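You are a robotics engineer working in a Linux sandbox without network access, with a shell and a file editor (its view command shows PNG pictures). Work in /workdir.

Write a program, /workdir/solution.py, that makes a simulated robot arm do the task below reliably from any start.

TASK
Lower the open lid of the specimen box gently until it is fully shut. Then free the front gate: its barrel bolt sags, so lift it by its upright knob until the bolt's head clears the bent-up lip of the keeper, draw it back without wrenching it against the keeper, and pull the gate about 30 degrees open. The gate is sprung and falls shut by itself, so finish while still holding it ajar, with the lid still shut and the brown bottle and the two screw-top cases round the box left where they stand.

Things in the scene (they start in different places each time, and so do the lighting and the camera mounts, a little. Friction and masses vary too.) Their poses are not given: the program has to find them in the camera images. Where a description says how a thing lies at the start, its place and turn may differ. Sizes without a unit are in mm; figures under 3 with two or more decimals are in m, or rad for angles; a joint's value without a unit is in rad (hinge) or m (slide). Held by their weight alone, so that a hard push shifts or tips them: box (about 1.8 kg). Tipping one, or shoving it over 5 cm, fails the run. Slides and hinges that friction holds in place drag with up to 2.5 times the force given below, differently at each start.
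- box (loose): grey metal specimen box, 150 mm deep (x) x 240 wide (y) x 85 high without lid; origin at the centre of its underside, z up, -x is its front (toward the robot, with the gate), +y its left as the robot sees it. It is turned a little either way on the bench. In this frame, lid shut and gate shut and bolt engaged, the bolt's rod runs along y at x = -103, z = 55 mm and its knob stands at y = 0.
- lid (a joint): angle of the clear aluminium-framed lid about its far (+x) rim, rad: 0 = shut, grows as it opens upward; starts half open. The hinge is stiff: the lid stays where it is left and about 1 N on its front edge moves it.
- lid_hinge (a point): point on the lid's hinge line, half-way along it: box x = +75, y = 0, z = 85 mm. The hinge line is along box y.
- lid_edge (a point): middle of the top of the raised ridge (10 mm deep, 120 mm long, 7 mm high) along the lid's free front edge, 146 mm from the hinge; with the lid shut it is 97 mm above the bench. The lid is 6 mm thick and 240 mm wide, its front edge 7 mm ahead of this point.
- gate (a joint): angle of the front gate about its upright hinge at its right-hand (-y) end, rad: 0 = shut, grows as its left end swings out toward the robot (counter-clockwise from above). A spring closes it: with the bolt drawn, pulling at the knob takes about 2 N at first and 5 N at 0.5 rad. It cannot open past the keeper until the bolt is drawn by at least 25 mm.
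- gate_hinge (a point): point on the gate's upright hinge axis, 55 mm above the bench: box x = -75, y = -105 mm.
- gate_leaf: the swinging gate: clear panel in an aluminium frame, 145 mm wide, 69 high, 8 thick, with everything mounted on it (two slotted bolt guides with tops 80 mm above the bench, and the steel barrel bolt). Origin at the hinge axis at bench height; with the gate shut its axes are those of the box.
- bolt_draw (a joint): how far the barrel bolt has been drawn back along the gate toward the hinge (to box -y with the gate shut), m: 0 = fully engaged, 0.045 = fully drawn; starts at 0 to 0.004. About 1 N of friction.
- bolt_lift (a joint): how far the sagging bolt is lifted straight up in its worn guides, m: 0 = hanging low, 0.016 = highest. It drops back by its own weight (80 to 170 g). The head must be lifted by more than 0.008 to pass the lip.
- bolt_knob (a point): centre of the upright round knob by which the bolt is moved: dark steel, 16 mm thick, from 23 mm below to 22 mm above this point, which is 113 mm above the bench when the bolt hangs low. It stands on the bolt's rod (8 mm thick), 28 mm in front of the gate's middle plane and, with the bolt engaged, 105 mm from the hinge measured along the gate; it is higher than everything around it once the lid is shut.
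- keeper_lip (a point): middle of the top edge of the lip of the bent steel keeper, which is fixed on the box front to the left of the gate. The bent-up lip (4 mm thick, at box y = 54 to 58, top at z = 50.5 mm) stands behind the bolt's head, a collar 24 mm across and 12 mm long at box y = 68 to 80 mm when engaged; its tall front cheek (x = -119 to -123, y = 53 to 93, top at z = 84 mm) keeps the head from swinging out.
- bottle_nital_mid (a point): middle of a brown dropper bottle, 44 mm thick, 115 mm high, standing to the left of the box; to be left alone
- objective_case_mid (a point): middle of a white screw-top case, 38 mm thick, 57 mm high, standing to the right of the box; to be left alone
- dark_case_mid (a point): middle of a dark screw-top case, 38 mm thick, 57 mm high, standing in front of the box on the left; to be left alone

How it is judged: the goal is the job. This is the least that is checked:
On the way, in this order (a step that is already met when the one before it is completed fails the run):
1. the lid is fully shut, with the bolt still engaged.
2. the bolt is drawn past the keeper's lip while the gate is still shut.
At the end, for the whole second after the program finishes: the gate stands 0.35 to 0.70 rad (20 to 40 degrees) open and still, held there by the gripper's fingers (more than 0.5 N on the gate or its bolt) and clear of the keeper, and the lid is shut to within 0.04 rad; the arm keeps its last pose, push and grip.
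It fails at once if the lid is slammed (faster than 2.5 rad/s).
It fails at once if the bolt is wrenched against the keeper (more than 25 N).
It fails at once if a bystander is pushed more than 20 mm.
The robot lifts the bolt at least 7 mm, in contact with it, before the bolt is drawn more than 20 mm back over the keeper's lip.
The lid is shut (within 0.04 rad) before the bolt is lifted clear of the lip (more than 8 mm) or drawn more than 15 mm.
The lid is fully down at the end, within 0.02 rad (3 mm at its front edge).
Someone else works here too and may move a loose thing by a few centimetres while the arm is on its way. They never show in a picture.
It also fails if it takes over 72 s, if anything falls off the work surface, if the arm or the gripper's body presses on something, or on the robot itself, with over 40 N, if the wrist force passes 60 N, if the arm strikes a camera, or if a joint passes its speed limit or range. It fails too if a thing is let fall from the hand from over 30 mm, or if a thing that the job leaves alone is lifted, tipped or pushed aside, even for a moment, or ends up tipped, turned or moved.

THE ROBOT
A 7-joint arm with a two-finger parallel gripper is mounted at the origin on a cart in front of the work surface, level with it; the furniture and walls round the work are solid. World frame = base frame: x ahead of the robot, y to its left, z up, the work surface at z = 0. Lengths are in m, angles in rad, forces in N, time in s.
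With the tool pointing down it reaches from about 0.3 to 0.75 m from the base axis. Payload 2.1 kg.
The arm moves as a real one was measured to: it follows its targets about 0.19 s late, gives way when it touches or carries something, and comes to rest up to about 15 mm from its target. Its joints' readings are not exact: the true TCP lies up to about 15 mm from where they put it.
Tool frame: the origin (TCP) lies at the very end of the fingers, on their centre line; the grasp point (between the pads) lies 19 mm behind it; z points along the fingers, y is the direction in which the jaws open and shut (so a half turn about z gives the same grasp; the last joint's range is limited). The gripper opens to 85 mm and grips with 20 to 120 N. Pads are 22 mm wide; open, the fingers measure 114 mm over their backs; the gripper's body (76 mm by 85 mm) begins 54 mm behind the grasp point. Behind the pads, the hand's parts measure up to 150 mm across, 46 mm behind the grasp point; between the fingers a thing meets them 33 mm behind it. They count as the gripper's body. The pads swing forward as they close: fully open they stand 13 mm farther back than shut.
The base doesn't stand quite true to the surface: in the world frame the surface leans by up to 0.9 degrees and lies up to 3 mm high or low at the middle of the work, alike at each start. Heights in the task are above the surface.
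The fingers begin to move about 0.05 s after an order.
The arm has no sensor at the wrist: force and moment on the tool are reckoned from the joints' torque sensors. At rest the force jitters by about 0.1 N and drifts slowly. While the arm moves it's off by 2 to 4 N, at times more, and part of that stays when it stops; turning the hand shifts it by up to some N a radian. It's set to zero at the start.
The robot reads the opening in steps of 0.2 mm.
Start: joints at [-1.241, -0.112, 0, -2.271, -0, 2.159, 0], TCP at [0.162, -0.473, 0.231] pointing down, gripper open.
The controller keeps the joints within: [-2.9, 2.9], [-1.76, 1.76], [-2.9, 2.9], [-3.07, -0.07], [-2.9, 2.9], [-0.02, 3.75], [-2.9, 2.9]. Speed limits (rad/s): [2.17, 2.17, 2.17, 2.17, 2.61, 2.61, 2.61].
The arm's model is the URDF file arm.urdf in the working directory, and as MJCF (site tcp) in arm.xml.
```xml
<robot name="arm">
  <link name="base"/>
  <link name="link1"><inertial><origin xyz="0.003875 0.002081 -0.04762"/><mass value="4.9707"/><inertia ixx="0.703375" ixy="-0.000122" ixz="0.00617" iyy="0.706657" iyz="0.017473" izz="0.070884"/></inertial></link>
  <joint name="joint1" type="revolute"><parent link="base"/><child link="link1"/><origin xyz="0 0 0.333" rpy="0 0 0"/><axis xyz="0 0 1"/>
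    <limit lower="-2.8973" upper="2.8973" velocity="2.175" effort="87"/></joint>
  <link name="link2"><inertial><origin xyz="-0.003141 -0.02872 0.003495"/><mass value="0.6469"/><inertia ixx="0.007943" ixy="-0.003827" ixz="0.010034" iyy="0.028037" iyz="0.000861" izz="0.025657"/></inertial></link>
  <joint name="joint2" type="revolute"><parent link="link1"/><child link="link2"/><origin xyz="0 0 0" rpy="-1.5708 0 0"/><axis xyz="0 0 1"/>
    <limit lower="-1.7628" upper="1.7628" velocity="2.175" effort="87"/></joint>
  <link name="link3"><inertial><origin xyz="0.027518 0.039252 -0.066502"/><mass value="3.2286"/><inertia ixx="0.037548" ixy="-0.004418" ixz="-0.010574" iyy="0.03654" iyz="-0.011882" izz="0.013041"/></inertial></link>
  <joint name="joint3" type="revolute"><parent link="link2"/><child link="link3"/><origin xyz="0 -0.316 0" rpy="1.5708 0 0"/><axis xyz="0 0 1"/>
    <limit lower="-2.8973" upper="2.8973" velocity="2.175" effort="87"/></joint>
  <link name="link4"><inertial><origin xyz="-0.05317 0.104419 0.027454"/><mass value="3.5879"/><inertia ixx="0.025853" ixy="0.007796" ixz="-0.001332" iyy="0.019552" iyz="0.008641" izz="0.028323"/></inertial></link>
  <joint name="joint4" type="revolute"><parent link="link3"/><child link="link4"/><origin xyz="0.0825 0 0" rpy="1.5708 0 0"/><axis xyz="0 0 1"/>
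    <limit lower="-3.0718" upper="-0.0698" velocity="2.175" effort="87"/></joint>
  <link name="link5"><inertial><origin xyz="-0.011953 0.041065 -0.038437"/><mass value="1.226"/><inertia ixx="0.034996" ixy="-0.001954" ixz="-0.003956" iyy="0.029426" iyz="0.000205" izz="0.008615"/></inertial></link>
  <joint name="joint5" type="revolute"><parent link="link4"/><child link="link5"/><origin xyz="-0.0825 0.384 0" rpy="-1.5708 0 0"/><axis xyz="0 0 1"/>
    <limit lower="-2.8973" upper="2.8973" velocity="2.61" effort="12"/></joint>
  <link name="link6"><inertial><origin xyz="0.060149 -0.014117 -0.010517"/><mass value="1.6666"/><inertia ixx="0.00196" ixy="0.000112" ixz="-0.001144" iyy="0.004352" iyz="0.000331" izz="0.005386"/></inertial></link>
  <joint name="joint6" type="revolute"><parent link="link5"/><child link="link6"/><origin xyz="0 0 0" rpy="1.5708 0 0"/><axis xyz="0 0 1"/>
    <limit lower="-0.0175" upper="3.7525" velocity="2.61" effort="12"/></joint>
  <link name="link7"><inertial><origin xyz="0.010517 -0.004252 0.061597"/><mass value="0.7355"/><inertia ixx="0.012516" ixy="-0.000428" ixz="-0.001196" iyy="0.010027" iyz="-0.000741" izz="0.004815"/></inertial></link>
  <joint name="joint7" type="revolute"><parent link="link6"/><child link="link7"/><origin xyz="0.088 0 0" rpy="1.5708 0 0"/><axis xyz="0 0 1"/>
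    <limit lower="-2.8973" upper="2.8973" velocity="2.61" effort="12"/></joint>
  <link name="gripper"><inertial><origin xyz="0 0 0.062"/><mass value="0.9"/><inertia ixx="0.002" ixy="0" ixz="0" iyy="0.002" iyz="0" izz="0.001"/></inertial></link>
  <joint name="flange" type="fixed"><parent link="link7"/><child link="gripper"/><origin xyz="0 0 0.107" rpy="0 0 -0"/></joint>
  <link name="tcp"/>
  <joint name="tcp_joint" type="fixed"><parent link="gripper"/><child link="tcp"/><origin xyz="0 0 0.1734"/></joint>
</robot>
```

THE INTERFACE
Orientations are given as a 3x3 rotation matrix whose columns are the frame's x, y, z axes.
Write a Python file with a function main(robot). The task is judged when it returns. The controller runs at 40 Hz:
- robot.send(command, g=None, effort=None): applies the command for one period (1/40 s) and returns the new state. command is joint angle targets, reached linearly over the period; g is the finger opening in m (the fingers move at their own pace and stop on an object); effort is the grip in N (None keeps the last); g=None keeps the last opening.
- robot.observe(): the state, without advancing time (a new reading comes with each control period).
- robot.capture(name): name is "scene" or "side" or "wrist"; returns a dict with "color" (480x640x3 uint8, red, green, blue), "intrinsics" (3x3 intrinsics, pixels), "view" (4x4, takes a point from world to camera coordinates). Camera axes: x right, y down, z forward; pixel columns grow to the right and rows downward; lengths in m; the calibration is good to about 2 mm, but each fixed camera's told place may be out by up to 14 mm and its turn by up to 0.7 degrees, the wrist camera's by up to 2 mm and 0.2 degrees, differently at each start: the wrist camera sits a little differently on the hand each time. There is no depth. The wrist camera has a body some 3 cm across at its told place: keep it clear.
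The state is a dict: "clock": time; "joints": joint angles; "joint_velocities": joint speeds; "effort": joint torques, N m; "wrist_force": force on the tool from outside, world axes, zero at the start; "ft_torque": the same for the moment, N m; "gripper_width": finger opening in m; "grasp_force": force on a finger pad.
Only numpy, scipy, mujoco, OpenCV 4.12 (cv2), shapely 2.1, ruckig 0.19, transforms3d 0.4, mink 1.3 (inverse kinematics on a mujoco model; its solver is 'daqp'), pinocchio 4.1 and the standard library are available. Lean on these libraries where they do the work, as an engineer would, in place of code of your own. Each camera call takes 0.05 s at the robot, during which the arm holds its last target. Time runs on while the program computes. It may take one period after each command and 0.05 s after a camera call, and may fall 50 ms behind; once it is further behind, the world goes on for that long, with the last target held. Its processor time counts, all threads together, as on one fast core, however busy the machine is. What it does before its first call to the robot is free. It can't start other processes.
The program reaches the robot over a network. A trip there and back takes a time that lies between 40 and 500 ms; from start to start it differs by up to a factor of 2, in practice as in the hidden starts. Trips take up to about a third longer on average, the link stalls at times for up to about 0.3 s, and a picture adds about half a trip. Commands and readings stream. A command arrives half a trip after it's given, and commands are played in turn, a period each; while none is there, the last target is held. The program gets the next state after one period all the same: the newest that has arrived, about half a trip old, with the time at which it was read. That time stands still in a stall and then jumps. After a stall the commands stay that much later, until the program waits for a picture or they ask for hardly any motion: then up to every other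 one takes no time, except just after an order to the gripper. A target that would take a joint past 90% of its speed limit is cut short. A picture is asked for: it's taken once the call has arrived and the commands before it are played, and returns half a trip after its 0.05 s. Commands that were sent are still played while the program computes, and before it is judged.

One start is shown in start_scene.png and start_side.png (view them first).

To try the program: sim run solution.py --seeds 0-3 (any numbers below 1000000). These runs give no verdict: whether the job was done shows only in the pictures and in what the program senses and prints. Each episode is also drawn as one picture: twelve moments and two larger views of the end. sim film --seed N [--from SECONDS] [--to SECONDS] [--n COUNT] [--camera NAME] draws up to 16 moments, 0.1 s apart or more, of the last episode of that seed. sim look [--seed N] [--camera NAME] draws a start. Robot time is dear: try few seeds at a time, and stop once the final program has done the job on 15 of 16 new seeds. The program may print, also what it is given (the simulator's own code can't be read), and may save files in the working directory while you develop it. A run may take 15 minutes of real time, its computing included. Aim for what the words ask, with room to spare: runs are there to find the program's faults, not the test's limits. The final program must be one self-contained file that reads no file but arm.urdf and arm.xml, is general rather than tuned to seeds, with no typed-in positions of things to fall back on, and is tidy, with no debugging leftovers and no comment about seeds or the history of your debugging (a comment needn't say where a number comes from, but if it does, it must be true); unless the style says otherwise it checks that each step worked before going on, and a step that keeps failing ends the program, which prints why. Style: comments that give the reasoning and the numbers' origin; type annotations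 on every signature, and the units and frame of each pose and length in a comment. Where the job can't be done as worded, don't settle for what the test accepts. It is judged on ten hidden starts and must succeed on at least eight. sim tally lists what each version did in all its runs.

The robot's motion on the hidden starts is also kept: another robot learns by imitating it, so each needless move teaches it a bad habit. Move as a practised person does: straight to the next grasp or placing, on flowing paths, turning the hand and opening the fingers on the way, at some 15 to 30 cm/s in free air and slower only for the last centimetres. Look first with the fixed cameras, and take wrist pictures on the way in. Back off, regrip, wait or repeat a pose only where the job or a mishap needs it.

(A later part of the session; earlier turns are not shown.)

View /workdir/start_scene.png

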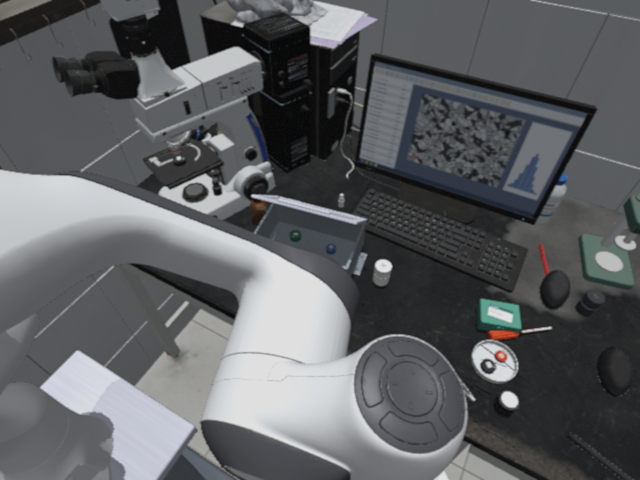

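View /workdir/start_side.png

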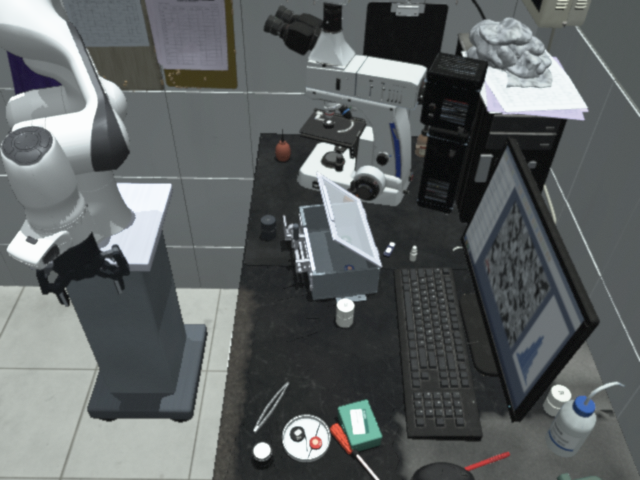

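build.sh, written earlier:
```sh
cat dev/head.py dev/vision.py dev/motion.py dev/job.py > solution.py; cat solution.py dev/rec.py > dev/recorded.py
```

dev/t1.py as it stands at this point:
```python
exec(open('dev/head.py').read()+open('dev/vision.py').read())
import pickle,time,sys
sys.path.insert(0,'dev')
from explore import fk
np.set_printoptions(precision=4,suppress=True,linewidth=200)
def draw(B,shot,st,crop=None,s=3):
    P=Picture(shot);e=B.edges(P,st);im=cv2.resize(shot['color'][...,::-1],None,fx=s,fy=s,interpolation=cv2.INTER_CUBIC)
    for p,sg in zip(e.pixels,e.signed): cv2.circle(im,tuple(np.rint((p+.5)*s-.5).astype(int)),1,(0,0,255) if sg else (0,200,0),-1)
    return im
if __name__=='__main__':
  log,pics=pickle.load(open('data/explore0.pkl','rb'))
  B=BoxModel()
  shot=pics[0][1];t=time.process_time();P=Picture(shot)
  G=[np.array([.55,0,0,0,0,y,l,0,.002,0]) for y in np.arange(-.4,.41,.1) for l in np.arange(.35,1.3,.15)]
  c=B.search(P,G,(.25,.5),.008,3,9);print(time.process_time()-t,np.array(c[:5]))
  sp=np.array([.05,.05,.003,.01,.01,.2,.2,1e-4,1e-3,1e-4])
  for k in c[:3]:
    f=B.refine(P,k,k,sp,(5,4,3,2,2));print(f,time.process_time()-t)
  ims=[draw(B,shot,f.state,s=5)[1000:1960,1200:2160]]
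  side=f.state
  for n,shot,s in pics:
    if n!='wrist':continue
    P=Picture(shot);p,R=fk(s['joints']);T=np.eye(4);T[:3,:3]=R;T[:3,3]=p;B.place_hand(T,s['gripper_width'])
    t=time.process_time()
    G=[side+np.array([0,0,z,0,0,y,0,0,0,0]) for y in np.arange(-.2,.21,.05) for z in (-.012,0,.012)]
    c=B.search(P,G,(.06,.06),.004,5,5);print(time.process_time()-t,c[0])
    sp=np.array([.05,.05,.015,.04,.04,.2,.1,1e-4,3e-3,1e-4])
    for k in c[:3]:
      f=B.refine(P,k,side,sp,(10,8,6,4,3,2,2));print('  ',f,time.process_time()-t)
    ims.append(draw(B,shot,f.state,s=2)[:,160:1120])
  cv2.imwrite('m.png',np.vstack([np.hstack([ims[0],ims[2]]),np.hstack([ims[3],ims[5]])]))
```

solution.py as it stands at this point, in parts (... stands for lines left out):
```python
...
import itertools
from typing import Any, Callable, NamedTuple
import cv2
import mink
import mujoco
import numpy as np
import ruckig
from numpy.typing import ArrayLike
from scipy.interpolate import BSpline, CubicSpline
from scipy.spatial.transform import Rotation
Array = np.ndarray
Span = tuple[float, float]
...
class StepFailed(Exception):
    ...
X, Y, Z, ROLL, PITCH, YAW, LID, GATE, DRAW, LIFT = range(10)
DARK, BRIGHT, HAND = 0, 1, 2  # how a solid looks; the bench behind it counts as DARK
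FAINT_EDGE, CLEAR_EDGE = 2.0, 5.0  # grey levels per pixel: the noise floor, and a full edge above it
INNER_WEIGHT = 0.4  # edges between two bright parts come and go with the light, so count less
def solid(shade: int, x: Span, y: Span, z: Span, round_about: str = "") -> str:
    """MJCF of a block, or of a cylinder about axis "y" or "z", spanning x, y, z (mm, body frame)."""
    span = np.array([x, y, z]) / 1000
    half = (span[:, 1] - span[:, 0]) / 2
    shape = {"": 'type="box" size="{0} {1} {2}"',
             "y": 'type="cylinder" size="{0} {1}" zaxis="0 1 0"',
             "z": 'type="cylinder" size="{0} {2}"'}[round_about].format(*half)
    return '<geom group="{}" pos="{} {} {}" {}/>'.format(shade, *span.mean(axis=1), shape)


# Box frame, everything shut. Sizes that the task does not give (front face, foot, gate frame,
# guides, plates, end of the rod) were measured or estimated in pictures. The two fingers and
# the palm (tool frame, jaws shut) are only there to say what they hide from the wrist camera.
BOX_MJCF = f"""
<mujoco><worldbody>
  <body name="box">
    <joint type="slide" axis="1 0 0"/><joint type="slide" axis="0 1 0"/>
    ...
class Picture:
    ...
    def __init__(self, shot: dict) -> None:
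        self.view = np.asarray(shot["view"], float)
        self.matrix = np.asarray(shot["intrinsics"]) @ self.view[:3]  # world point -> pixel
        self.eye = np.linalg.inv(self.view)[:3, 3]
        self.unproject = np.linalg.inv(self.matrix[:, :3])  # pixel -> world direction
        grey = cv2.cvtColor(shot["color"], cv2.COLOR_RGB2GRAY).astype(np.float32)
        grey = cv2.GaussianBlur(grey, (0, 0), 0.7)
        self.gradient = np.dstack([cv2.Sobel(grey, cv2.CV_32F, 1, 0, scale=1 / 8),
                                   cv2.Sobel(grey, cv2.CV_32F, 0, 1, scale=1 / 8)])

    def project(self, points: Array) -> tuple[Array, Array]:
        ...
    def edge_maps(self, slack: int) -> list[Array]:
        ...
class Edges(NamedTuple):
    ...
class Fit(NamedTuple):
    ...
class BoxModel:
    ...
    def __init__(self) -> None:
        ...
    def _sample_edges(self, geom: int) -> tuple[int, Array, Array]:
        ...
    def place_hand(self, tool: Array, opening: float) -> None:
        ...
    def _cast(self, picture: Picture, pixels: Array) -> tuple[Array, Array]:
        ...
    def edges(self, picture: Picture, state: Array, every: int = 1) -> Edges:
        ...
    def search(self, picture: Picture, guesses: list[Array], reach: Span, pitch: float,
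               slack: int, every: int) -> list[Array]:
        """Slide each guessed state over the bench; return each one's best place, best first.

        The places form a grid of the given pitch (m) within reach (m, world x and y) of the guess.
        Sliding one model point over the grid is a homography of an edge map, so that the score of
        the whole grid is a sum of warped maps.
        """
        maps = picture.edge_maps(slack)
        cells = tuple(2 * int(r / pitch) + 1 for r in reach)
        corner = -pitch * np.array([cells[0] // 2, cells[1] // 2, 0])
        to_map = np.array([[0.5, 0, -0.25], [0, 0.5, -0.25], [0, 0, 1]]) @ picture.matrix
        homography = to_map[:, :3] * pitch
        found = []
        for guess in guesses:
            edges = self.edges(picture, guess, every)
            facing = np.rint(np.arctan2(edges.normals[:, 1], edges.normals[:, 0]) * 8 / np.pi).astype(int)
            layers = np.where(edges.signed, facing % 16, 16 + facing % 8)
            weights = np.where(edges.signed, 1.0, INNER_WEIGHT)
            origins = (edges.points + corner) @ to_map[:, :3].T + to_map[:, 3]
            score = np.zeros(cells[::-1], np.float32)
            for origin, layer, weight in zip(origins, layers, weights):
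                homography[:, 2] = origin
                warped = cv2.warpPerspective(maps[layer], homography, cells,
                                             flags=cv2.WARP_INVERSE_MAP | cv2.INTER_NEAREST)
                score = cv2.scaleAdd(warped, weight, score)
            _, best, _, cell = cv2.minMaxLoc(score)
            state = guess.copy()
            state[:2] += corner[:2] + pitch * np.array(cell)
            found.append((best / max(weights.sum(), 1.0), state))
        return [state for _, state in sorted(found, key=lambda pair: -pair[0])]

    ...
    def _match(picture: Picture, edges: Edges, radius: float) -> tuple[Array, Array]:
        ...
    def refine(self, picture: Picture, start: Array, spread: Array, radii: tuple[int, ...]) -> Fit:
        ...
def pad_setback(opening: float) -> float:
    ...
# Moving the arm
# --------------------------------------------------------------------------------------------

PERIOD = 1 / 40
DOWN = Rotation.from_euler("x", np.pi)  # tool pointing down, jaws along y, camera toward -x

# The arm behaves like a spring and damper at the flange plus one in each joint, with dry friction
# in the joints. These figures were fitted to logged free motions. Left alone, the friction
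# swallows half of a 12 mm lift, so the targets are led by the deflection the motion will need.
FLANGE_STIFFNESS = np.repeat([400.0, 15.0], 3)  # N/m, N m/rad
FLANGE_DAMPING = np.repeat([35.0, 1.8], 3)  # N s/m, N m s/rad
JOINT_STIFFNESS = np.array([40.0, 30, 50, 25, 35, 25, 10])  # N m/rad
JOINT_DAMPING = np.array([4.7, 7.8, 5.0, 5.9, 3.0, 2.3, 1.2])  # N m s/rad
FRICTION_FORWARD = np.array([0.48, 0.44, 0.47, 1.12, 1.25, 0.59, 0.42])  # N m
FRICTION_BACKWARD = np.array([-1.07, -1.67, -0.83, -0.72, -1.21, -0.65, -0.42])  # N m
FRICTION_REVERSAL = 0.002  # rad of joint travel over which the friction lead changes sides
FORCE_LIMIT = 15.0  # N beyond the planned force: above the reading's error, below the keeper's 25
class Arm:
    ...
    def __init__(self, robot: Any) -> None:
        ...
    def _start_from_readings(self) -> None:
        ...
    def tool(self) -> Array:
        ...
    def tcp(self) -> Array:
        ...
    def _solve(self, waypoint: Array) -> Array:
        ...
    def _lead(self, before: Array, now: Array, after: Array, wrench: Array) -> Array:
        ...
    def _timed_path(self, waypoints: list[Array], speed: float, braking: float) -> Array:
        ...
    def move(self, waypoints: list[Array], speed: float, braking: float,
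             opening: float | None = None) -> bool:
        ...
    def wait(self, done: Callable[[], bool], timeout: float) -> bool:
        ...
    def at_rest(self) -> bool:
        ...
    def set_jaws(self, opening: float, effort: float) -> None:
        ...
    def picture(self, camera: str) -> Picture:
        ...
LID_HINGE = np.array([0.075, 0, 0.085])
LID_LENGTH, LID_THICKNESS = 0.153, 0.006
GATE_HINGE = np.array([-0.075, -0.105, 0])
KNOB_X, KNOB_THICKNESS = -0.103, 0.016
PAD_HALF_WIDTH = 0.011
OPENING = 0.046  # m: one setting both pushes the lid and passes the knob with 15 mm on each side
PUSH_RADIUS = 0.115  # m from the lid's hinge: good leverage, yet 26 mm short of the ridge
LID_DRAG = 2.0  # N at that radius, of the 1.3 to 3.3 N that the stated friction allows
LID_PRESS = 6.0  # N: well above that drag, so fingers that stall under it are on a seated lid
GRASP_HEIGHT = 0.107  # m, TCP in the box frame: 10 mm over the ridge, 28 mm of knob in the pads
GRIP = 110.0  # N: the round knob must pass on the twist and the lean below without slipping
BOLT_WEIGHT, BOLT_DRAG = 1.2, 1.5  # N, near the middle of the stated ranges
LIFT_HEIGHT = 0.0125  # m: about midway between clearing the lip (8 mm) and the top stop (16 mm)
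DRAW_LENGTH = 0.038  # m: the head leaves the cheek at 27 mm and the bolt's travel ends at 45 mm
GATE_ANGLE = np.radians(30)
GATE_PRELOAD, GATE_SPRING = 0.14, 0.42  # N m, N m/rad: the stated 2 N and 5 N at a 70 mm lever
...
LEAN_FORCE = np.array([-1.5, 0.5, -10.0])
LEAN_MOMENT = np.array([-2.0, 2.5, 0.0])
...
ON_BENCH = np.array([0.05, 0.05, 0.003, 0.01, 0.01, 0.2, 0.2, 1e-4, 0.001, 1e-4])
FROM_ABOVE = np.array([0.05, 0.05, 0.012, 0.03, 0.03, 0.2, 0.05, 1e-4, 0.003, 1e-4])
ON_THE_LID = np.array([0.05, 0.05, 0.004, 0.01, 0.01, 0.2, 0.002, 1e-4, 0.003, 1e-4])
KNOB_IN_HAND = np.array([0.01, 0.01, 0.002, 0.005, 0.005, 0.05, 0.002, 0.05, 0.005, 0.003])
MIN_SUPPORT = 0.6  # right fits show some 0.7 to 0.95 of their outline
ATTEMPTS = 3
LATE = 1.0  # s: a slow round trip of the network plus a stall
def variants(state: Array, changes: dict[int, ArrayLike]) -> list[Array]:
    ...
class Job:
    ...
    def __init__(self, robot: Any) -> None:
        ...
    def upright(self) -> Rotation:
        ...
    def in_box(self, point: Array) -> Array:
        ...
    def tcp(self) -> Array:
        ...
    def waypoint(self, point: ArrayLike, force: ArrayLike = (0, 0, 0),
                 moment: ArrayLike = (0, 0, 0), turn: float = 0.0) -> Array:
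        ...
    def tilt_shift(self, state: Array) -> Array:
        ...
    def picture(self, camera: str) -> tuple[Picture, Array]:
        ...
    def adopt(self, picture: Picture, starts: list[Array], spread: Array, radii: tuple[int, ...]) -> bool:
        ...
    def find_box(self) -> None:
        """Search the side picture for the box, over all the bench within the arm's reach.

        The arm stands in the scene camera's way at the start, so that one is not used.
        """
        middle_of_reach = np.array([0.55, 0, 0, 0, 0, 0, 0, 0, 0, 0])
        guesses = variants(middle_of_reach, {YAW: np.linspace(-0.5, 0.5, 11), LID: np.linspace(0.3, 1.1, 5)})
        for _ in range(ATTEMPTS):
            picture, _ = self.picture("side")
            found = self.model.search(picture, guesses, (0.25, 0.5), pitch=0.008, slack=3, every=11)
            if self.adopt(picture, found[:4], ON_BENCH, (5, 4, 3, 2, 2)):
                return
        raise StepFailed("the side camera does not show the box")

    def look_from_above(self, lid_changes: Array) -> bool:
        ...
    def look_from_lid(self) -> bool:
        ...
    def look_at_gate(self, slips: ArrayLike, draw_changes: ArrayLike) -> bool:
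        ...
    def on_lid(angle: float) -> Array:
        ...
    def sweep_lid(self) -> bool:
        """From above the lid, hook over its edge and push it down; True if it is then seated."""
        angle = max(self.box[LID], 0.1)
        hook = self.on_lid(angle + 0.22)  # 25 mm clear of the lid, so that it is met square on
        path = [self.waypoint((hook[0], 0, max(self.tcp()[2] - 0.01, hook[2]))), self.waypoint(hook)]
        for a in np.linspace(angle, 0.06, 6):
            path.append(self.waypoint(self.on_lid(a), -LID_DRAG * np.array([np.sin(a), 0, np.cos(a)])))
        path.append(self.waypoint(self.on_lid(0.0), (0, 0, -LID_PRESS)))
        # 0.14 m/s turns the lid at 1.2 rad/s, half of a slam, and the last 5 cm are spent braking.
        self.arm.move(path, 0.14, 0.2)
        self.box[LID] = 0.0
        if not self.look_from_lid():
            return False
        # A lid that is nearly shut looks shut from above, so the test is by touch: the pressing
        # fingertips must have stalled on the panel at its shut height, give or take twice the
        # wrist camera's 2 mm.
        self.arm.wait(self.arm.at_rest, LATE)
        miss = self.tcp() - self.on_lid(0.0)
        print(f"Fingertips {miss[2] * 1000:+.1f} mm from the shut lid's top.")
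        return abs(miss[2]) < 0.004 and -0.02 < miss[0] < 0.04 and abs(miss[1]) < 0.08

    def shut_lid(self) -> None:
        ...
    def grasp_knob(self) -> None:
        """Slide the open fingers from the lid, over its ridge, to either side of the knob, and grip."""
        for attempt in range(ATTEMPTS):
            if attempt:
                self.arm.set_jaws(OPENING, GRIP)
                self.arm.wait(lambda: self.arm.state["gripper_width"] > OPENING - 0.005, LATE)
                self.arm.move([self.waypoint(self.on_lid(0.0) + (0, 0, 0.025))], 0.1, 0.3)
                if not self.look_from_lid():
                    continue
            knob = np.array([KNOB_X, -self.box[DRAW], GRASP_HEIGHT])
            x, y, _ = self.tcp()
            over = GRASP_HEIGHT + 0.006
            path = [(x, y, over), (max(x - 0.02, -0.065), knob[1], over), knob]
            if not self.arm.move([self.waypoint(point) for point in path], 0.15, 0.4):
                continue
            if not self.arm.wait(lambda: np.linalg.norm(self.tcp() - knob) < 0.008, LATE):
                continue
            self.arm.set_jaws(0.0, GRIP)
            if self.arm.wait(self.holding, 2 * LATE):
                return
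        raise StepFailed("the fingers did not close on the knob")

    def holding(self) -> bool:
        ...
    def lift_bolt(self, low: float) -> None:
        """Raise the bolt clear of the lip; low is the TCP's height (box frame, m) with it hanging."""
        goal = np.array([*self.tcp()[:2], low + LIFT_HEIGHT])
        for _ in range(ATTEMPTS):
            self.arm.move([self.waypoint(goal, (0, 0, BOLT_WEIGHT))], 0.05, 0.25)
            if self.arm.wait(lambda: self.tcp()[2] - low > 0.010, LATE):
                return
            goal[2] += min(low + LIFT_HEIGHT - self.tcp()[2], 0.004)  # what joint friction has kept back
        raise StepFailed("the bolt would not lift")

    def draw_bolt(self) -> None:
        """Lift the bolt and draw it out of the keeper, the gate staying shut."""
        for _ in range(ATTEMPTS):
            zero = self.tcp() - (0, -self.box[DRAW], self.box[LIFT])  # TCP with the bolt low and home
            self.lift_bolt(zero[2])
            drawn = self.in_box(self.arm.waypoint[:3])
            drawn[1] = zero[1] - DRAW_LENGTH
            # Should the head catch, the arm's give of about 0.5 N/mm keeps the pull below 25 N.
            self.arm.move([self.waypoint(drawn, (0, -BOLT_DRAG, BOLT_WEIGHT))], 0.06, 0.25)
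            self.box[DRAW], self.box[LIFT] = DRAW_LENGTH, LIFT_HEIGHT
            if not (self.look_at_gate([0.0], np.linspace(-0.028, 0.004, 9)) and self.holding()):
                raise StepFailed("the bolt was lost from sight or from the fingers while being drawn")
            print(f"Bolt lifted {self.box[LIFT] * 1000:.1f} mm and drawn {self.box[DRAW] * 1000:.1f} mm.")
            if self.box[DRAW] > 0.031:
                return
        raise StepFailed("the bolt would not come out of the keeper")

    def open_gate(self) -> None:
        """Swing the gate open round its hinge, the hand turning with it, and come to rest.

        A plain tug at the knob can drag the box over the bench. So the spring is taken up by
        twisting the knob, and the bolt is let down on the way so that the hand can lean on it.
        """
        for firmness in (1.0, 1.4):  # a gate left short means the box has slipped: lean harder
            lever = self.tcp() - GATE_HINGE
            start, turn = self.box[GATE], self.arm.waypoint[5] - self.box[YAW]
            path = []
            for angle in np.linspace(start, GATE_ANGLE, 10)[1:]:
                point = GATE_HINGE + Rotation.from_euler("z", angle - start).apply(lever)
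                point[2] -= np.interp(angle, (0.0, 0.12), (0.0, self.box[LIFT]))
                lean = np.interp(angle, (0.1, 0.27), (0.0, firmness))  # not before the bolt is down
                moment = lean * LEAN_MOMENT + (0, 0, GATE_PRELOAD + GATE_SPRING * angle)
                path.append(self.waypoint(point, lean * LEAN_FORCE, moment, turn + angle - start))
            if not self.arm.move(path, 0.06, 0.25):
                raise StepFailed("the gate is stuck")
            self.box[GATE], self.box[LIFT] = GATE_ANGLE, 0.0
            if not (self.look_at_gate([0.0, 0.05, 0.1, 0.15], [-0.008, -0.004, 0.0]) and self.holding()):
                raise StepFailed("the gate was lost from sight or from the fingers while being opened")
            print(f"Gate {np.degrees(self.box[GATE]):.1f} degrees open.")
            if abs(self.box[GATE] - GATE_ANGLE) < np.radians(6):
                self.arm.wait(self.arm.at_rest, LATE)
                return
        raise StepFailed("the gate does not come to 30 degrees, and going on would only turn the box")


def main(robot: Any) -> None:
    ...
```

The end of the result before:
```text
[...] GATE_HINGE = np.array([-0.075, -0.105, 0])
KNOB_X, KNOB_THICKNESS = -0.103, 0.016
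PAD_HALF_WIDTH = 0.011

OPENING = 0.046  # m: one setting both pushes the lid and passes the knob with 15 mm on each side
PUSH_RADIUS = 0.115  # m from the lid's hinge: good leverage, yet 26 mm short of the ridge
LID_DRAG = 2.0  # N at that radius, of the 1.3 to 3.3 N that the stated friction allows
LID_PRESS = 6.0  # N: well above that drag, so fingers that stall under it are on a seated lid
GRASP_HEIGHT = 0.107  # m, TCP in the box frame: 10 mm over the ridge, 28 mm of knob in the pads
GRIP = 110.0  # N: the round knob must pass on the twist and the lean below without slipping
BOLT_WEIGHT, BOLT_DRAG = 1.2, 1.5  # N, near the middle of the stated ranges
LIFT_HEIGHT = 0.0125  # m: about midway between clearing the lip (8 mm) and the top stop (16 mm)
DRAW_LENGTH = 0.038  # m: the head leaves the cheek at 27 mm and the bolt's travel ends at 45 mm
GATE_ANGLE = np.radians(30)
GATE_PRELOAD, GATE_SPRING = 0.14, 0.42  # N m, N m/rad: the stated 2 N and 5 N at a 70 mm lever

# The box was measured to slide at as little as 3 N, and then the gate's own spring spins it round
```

```bash
cd /workdir; export OMP_NUM_THREADS=1 OPENBLAS_NUM_THREADS=1; python - <<'E'
s=open('dev/motion.py').read()
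s=s.replace('''# in the joints. These figures were fitted to logged free motions. Left alone, the friction
# swallows half of a 12 mm lift, so the targets are led by the deflection the motion will need.''','''# in the joints. The joint springs are assumed (usual values for such a controller); the rest was
# fitted with them to logged free motions and rounded. Left alone, the friction swallows a third
# of a 12 mm lift or more, so the targets are led by the deflection that the motion will need.''')
open('dev/motion.py','w').write(s)
s=open('dev/vision.py').read()
s=s.replace('''        the whole grid is a sum of warped maps.
''','''        the whole grid is a sum of warped maps. slack (pixels) has to cover half a grid step, and
        only every so-manyth edge point is used.
''').replace('every so-manyth edge point is used','one edge point in `every` is used').replace('slack (pixels) has to cover half a grid step','slack (pixels) should be about half a grid step')
s=s.replace('''        self.view = np.asarray(shot["view"], float)
        self.matrix = np.asarray(shot["intrinsics"]) @ self.view[:3]  # world point -> pixel
        self.eye = np.linalg.inv(self.view)[:3, 3]''','''        view = np.asarray(shot["view"], float)
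        self.matrix = np.asarray(shot["intrinsics"]) @ view[:3]  # world point -> pixel
        self.eye = np.linalg.inv(view)[:3, 3]  # world, m''').replace('(mm, body frame)','(mm)').replace("# Box frame, everything shut.","# Box frame, mm, everything shut.").replace("slack (pixels) should be about half a grid step","slack (pixels) bridges the grid's steps")
open('dev/vision.py','w').write(s)
s=open('dev/job.py').read()
s=s.replace('''        for firmness in (1.0, 1.4):''','''        heading = self.box[YAW]
        for firmness in (1.0, 1.4):''')
s=s.replace('''            print(f"Gate {np.degrees(self.box[GATE]):.1f} degrees open.")''','''            print(f"Gate {np.degrees(self.box[GATE]):.1f} degrees open; "
                  f"the box turned {np.degrees(self.box[YAW] - heading):.1f} degrees.")''')
s=s.replace("            over = GRASP_HEIGHT + 0.006\n","            over = GRASP_HEIGHT + 0.006  # box frame, m: the rounded path is high before the ridge\n")
s=s.replace("            if self.box[DRAW] > 0.031:\n","            if self.box[DRAW] > 0.031:  # 4 mm clear of the cheek\n")
s=s.replace("self.tcp()[2] - low > 0.010, LATE):\n","self.tcp()[2] - low > 0.010, LATE):  # 2 mm over the lip\n")
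s=s.replace("0, 0, 0, 0, 0, 0, 0, 0])\n        guesses","0, 0, 0, 0, 0, 0, 0, 0])  # centre of the search grid\n        guesses")
s=s.replace('''        # wrist camera's 2 mm.
''','''        # wrist camera's 2 mm, and not out on the ridge or the frame.
''')
open('dev/job.py','w').write(s)
E
sh dev/build.sh; awk '{if(length>m)m=length}END{print m}' solution.py; tail -62 solution.py; sim run solution.py --seeds 1000-1007 | grep -v drawn
```

```text
117
            goal[2] += min(low + LIFT_HEIGHT - self.tcp()[2], 0.004)  # what joint friction has kept back
        raise StepFailed("the bolt would not lift")

    def draw_bolt(self) -> None:
        """Lift the bolt and draw it out of the keeper, the gate staying shut."""
        for _ in range(ATTEMPTS):
            zero = self.tcp() - (0, -self.box[DRAW], self.box[LIFT])  # TCP with the bolt low and home
            self.lift_bolt(zero[2])
            drawn = self.in_box(self.arm.waypoint[:3])
            drawn[1] = zero[1] - DRAW_LENGTH
            # Should the head catch, the arm's give of about 0.5 N/mm keeps the pull below 25 N.
            self.arm.move([self.waypoint(drawn, (0, -BOLT_DRAG, BOLT_WEIGHT))], 0.06, 0.25)
            self.box[DRAW], self.box[LIFT] = DRAW_LENGTH, LIFT_HEIGHT
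            if not (self.look_at_gate([0.0], np.linspace(-0.028, 0.004, 9)) and self.holding()):
                raise StepFailed("the bolt was lost from sight or from the fingers while being drawn")
            print(f"Bolt lifted {self.box[LIFT] * 1000:.1f} mm and drawn {self.box[DRAW] * 1000:.1f} mm.")
            if self.box[DRAW] > 0.031:  # 4 mm clear of the cheek
                return
        raise StepFailed("the bolt would not come out of the keeper")

    def open_gate(self) -> None:
        """Swing the gate open round its hinge, the hand turning with it, and come to rest.

        A plain tug at the knob can drag the box over the bench. So the spring is taken up by
        twisting the knob, and the bolt is let down on the way so that the hand can lean on it.
        """
        heading = self.box[YAW]
        for firmness in (1.0, 1.4):  # a gate left short means the box has slipped: lean harder
            lever = self.tcp() - GATE_HINGE
            start, turn = self.box[GATE], self.arm.waypoint[5] - self.box[YAW]
            path = []
            for angle in np.linspace(start, GATE_ANGLE, 10)[1:]:
                point = GATE_HINGE + Rotation.from_euler("z", angle - start).apply(lever)
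                point[2] -= np.interp(angle, (0.0, 0.12), (0.0, self.box[LIFT]))
                lean = np.interp(angle, (0.1, 0.27), (0.0, firmness))  # not before the bolt is down
                moment = lean * LEAN_MOMENT + (0, 0, GATE_PRELOAD + GATE_SPRING * angle)
                path.append(self.waypoint(point, lean * LEAN_FORCE, moment, turn + angle - start))
            if not self.arm.move(path, 0.06, 0.25):
                raise StepFailed("the gate is stuck")
            self.box[GATE], self.box[LIFT] = GATE_ANGLE, 0.0
            if not (self.look_at_gate([0.0, 0.05, 0.1, 0.15], [-0.008, -0.004, 0.0]) and self.holding()):
                raise StepFailed("the gate was lost from sight or from the fingers while being opened")
            print(f"Gate {np.degrees(self.box[GATE]):.1f} degrees open; "
                  f"the box turned {np.degrees(self.box[YAW] - heading):.1f} degrees.")
            if abs(self.box[GATE] - GATE_ANGLE) < np.radians(6):
                self.arm.wait(self.arm.at_rest, LATE)
                return
        raise StepFailed("the gate does not come to 30 degrees, and going on would only turn the box")


def main(robot: Any) -> None:
    """Do the task; if a step cannot be done, stop where the arm is and say why."""
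    job = Job(robot)
    try:
        job.find_box()
        job.shut_lid()
        job.grasp_knob()
        job.draw_bolt()
        job.open_gate()
        print("Done: holding the gate ajar.")
    except StepFailed as failure:
        print(f"Stopped: {failure}.")
seed 1000: ran (13.27 s, 0.87 s of it while the program computed)
  peaks (forces smoothed over 0.04 s; joint_speed as a share of its limit): {'wrist_N': 11.86, 'joint_speed': 0.25}
  printed:
    Fingertips -0.0 mm from the shut lid's top.
    Gate 29.9 degrees open; the box turned 0.5 degrees.
    Done: holding the gate ajar.
seed 1001: ran (12.25 s, 0.85 s of it while the program computed)
  peaks (forces smoothed over 0.04 s; joint_speed as a share of its limit): {'wrist_N': 12.06, 'joint_speed': 0.33}
  printed:
    Fingertips +0.4 mm from the shut lid's top.
    Gate 30.2 degrees open; the box turned 0.4 degrees.
    Done: holding the gate ajar.
seed 1002: ran (12.44 s, 0.87 s of it while the program computed)
  peaks (forces smoothed over 0.04 s; joint_speed as a share of its limit): {'wrist_N': 10.62, 'joint_speed': 0.26}
  printed:
    Fingertips -1.6 mm from the shut lid's top.
    Gate 29.7 degrees open; the box turned 0.4 degrees.
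    Done: holding the gate ajar.
seed 1003: ran (13.14 s, 0.78 s of it while the program computed)
  peaks (forces smoothed over 0.04 s; joint_speed as a share of its limit): {'wrist_N': 12.18, 'joint_speed': 0.26}
  printed:
    Fingertips +1.0 mm from the shut lid's top.
    Gate 30.0 degrees open; the box turned 0.7 degrees.
    Done: holding the gate ajar.
seed 1004: ran (13.67 s, 0.89 s of it while the program computed)
  peaks (forces smoothed over 0.04 s; joint_speed as a share of its limit): {'wrist_N': 10.26, 'joint_speed': 0.27}
  printed:
    Fingertips -1.3 mm from the shut lid's top.
    Gate 30.2 degrees open; the box turned 0.4 degrees.
    Done: holding the gate ajar.
seed 1005: ran (13.81 s, 0.88 s of it while the program computed)
  peaks (forces smoothed over 0.04 s; joint_speed as a share of its limit): {'wrist_N': 11.34, 'joint_speed': 0.28}
  printed:
    Fingertips -0.4 mm from the shut lid's top.
    Gate 29.5 degrees open; the box turned 0.6 degrees.
    Done: holding the gate ajar.
seed 1006: ran (13.44 s, 0.87 s of it while the program computed)
  peaks (forces smoothed over 0.04 s; joint_speed as a share of its limit): {'wrist_N': 12.15, 'joint_speed': 0.26}
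  printed:
    Fingertips +1.5 mm from the shut lid's top.
    Gate 30.5 degrees open; the box turned 0.3 degrees.
    Done: holding the gate ajar.
seed 1007: ran (13.09 s, 0.86 s of it while the program computed)
  peaks (forces smoothed over 0.04 s; joint_speed as a share of its limit): {'wrist_N': 12.33, 'joint_speed': 0.24}
  printed:
    Fingertips +0.6 mm from the shut lid's top.
    Gate 30.6 degrees open; the box turned -0.4 degrees.
    Done: holding the gate ajar.
8 run
```

```bash
cd /workdir; sim run solution.py --seeds 1008-1015 | grep -v 'drawn, picture'; sim tally solution.py; python - <<'E'
import cv2,glob,numpy as np,os
ims=[]
for s in range(1000,1016):
    f=max(glob.glob(f'pics/film_*_{s}.png'),key=os.path.getmtime);i=cv2.imread(f)
    a=cv2.resize(i[855:1125,0:600],(300,135));b=cv2.resize(i[800:1070,740:1040],(300,270))
    ims.append(cv2.resize(np.vstack([b,a]),None,fx=1.1,fy=1.1))
im=np.vstack([np.hstack(ims[k*4:k*4+4]) for k in range(4)])
cv2.imwrite('m.png',(255*(im/255)**.7).astype(np.uint8))
E
```

View /workdir/m.png

```text
seed 1008: ran (13.68 s, 0.88 s of it while the program computed)
  peaks (forces smoothed over 0.04 s; joint_speed as a share of its limit): {'wrist_N': 10.12, 'joint_speed': 0.23}
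  printed:
    Fingertips -0.8 mm from the shut lid's top.
    Bolt lifted 12.7 mm and drawn 36.0 mm.
    Gate 29.6 degrees open; the box turned 0.8 degrees.
    Done: holding the gate ajar.
seed 1009: ran (12.9 s, 0.88 s of it while the program computed)
  peaks (forces smoothed over 0.04 s; joint_speed as a share of its limit): {'wrist_N': 11.43, 'joint_speed': 0.27}
  printed:
    Fingertips +0.8 mm from the shut lid's top.
    Bolt lifted 13.5 mm and drawn 38.8 mm.
    Gate 29.6 degrees open; the box turned 0.6 degrees.
    Done: holding the gate ajar.
seed 1010: ran (13.0 s, 0.9 s of it while the program computed)
  peaks (forces smoothed over 0.04 s; joint_speed as a share of its limit): {'wrist_N': 12.79, 'joint_speed': 0.23}
  printed:
    Fingertips +1.8 mm from the shut lid's top.
    Bolt lifted 13.9 mm and drawn 37.1 mm.
    Gate 29.9 degrees open; the box turned 0.4 degrees.
    Done: holding the gate ajar.
seed 1011: ran (13.25 s, 0.89 s of it while the program computed)
  peaks (forces smoothed over 0.04 s; joint_speed as a share of its limit): {'wrist_N': 11.57, 'joint_speed': 0.28}
  printed:
    Fingertips +0.5 mm from the shut lid's top.
    Bolt lifted 13.8 mm and drawn 37.3 mm.
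    Gate 30.4 degrees open; the box turned 0.5 degrees.
    Done: holding the gate ajar.
seed 1012: ran (12.93 s, 0.87 s of it while the program computed)
  peaks (forces smoothed over 0.04 s; joint_speed as a share of its limit): {'wrist_N': 11.25, 'joint_speed': 0.28}
  printed:
    Fingertips -0.2 mm from the shut lid's top.
    Bolt lifted 13.2 mm and drawn 39.7 mm.
    Gate 29.5 degrees open; the box turned 0.6 degrees.
    Done: holding the gate ajar.
seed 1013: ran (13.07 s, 0.88 s of it while the program computed)
  peaks (forces smoothed over 0.04 s; joint_speed as a share of its limit): {'wrist_N': 10.41, 'joint_speed': 0.33}
  printed:
    Fingertips -0.3 mm from the shut lid's top.
    Bolt lifted 13.3 mm and drawn 38.1 mm.
    Gate 30.5 degrees open; the box turned 0.1 degrees.
    Done: holding the gate ajar.
seed 1014: ran (13.42 s, 0.9 s of it while the program computed)
  peaks (forces smoothed over 0.04 s; joint_speed as a share of its limit): {'wrist_N': 11.41, 'joint_speed': 0.29}
  printed:
    Fingertips -0.1 mm from the shut lid's top.
    Bolt lifted 12.6 mm and drawn 35.6 mm.
    Gate 30.2 degrees open; the box turned 0.4 degrees.
    Done: holding the gate ajar.
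seed 1015: ran (13.41 s, 0.88 s of it while the program computed)
  peaks (forces smoothed over 0.04 s; joint_speed as a share of its limit): {'wrist_N': 12.08, 'joint_speed': 0.24}
  printed:
    Fingertips +0.3 mm from the shut lid's top.
    Bolt lifted 12.5 mm and drawn 34.8 mm.
    Gate 29.8 degrees open; the box turned 0.8 degrees.
    Done: holding the gate ajar.
8 run
versions 1-1: 2 runs
version 2, dev/explore.py: 1 runs, on seeds 0; peak wrist force 1 N, highest fall 0 mm, largest shift of a thing to be left alone 0 mm
version 3, dev/recorded.py: 1 runs, on seeds 0; peak wrist force 15 N, highest fall 0 mm, largest shift of a thing to be left alone 0 mm
version 4, dev/recorded.py: 4 runs, on seeds 0-3; peak wrist force 12 N, highest fall 0 mm, largest shift of a thing to be left alone 0 mm
version 5, dev/recorded.py: 6 runs, on seeds 1,4-8; peak wrist force 14 N, highest fall 0 mm, largest shift of a thing to be left alone 0 mm
version 6, dev/x.py: 1 runs, on seeds 5; peak wrist force 14 N, highest fall 0 mm, largest shift of a thing to be left alone 0 mm
version 7, dev/x.py: 1 runs, on seeds 5; peak wrist force 14 N, highest fall 0 mm, largest shift of a thing to be left alone 2 mm
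version 8, dev/x.py: 1 runs, on seeds 5; peak wrist force 19 N, highest fall 0 mm, largest shift of a thing to be left alone 0 mm
version 9, dev/x.py: 2 runs, on seeds 1,5; peak wrist force 14 N, highest fall 0 mm, largest shift of a thing to be left alone 0 mm
version 10, dev/recorded.py: 8 runs, on seeds 5,9-15; peak wrist force 13 N, highest fall 0 mm, largest shift of a thing to be left alone 0 mm
version 11, dev/x.py: 1 runs, on seeds 6; peak wrist force 14 N, highest fall 0 mm, largest shift of a thing to be left alone 0 mm
version 12, dev/x.py: 1 runs, on seeds 3; peak wrist force 12 N, highest fall 0 mm, largest shift of a thing to be left alone 0 mm
version 13, solution.py as it stands: 16 runs, on seeds 1000-1015; peak wrist force 13 N, highest fall 0 mm, largest shift of a thing to be left alone 0 mm
```

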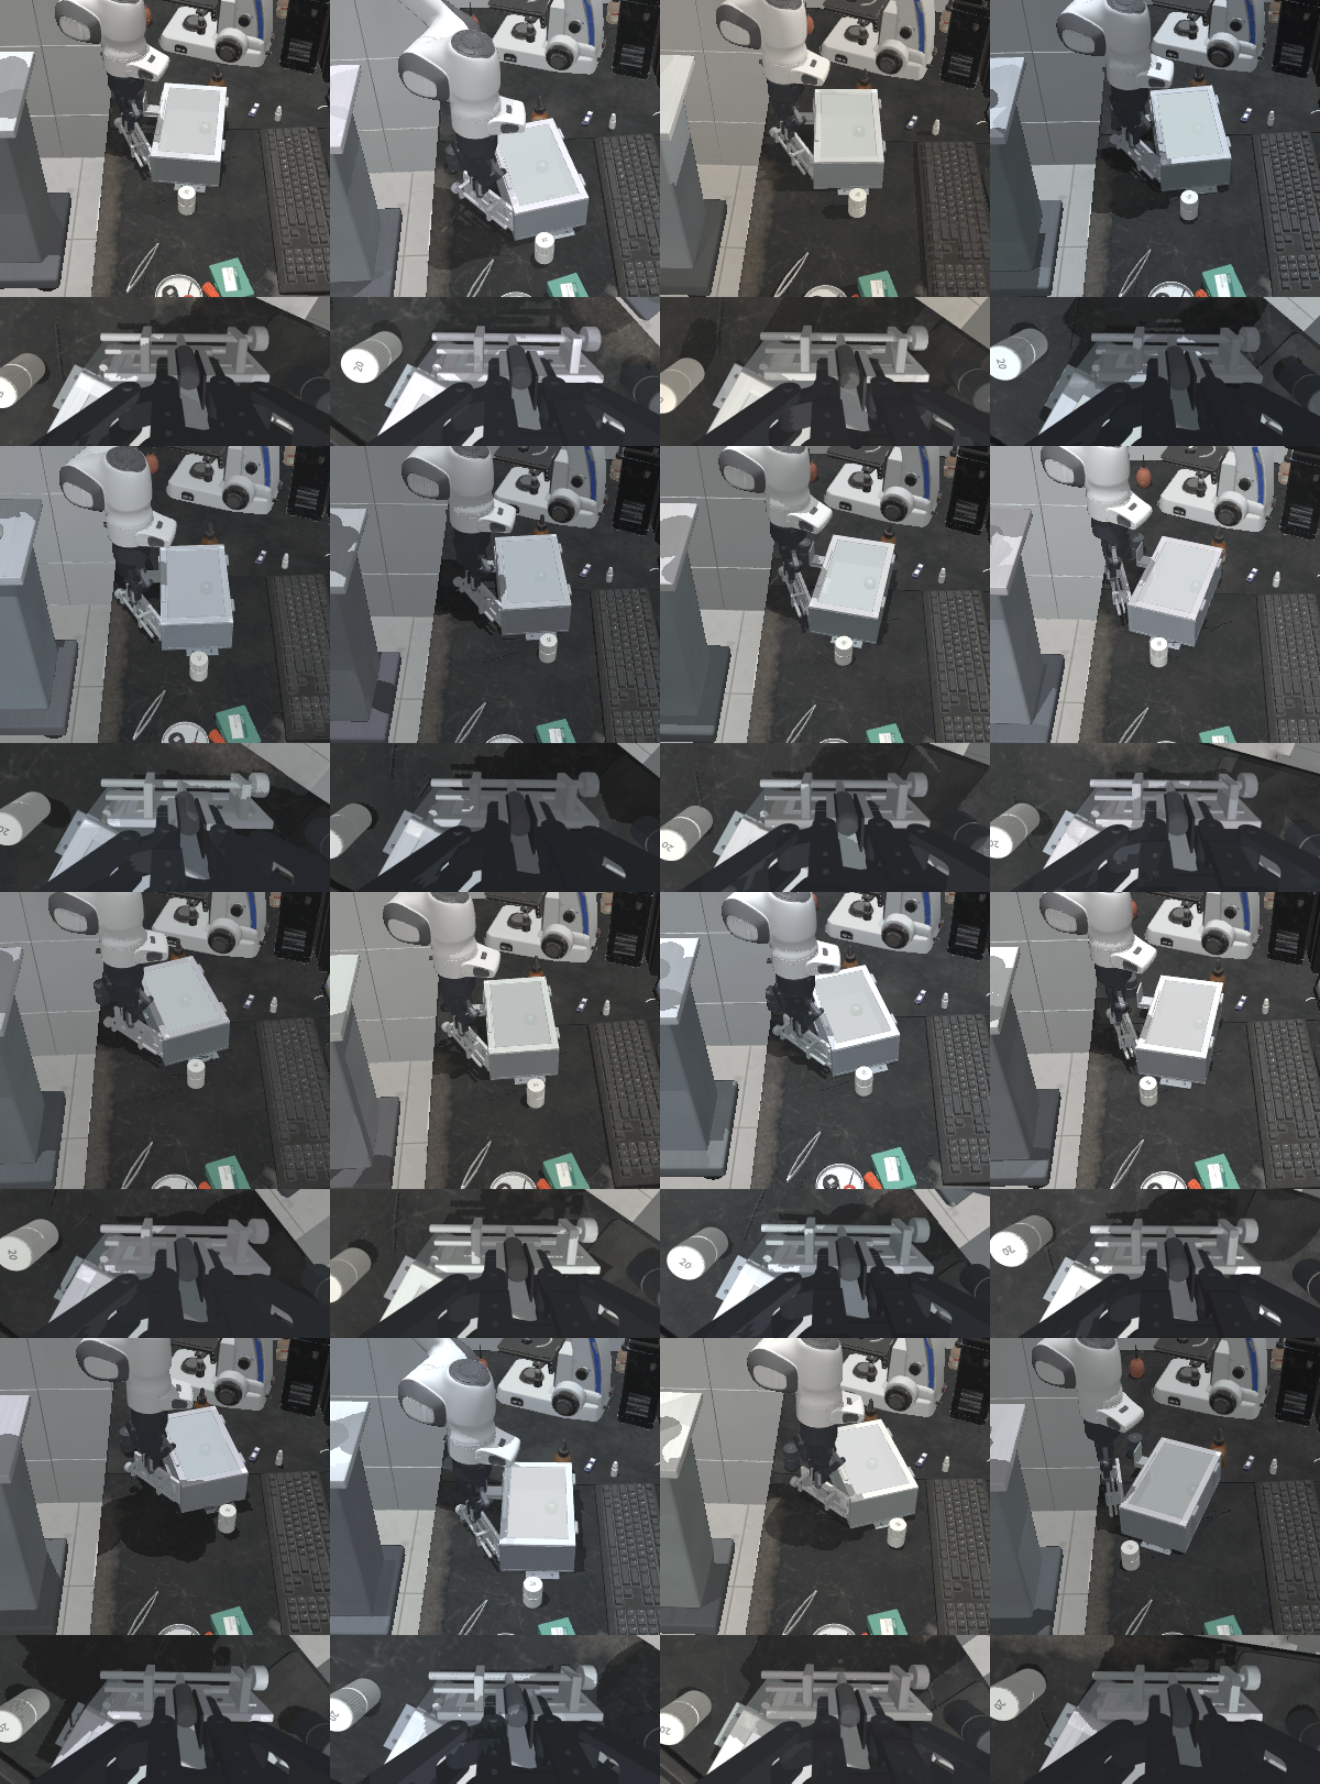

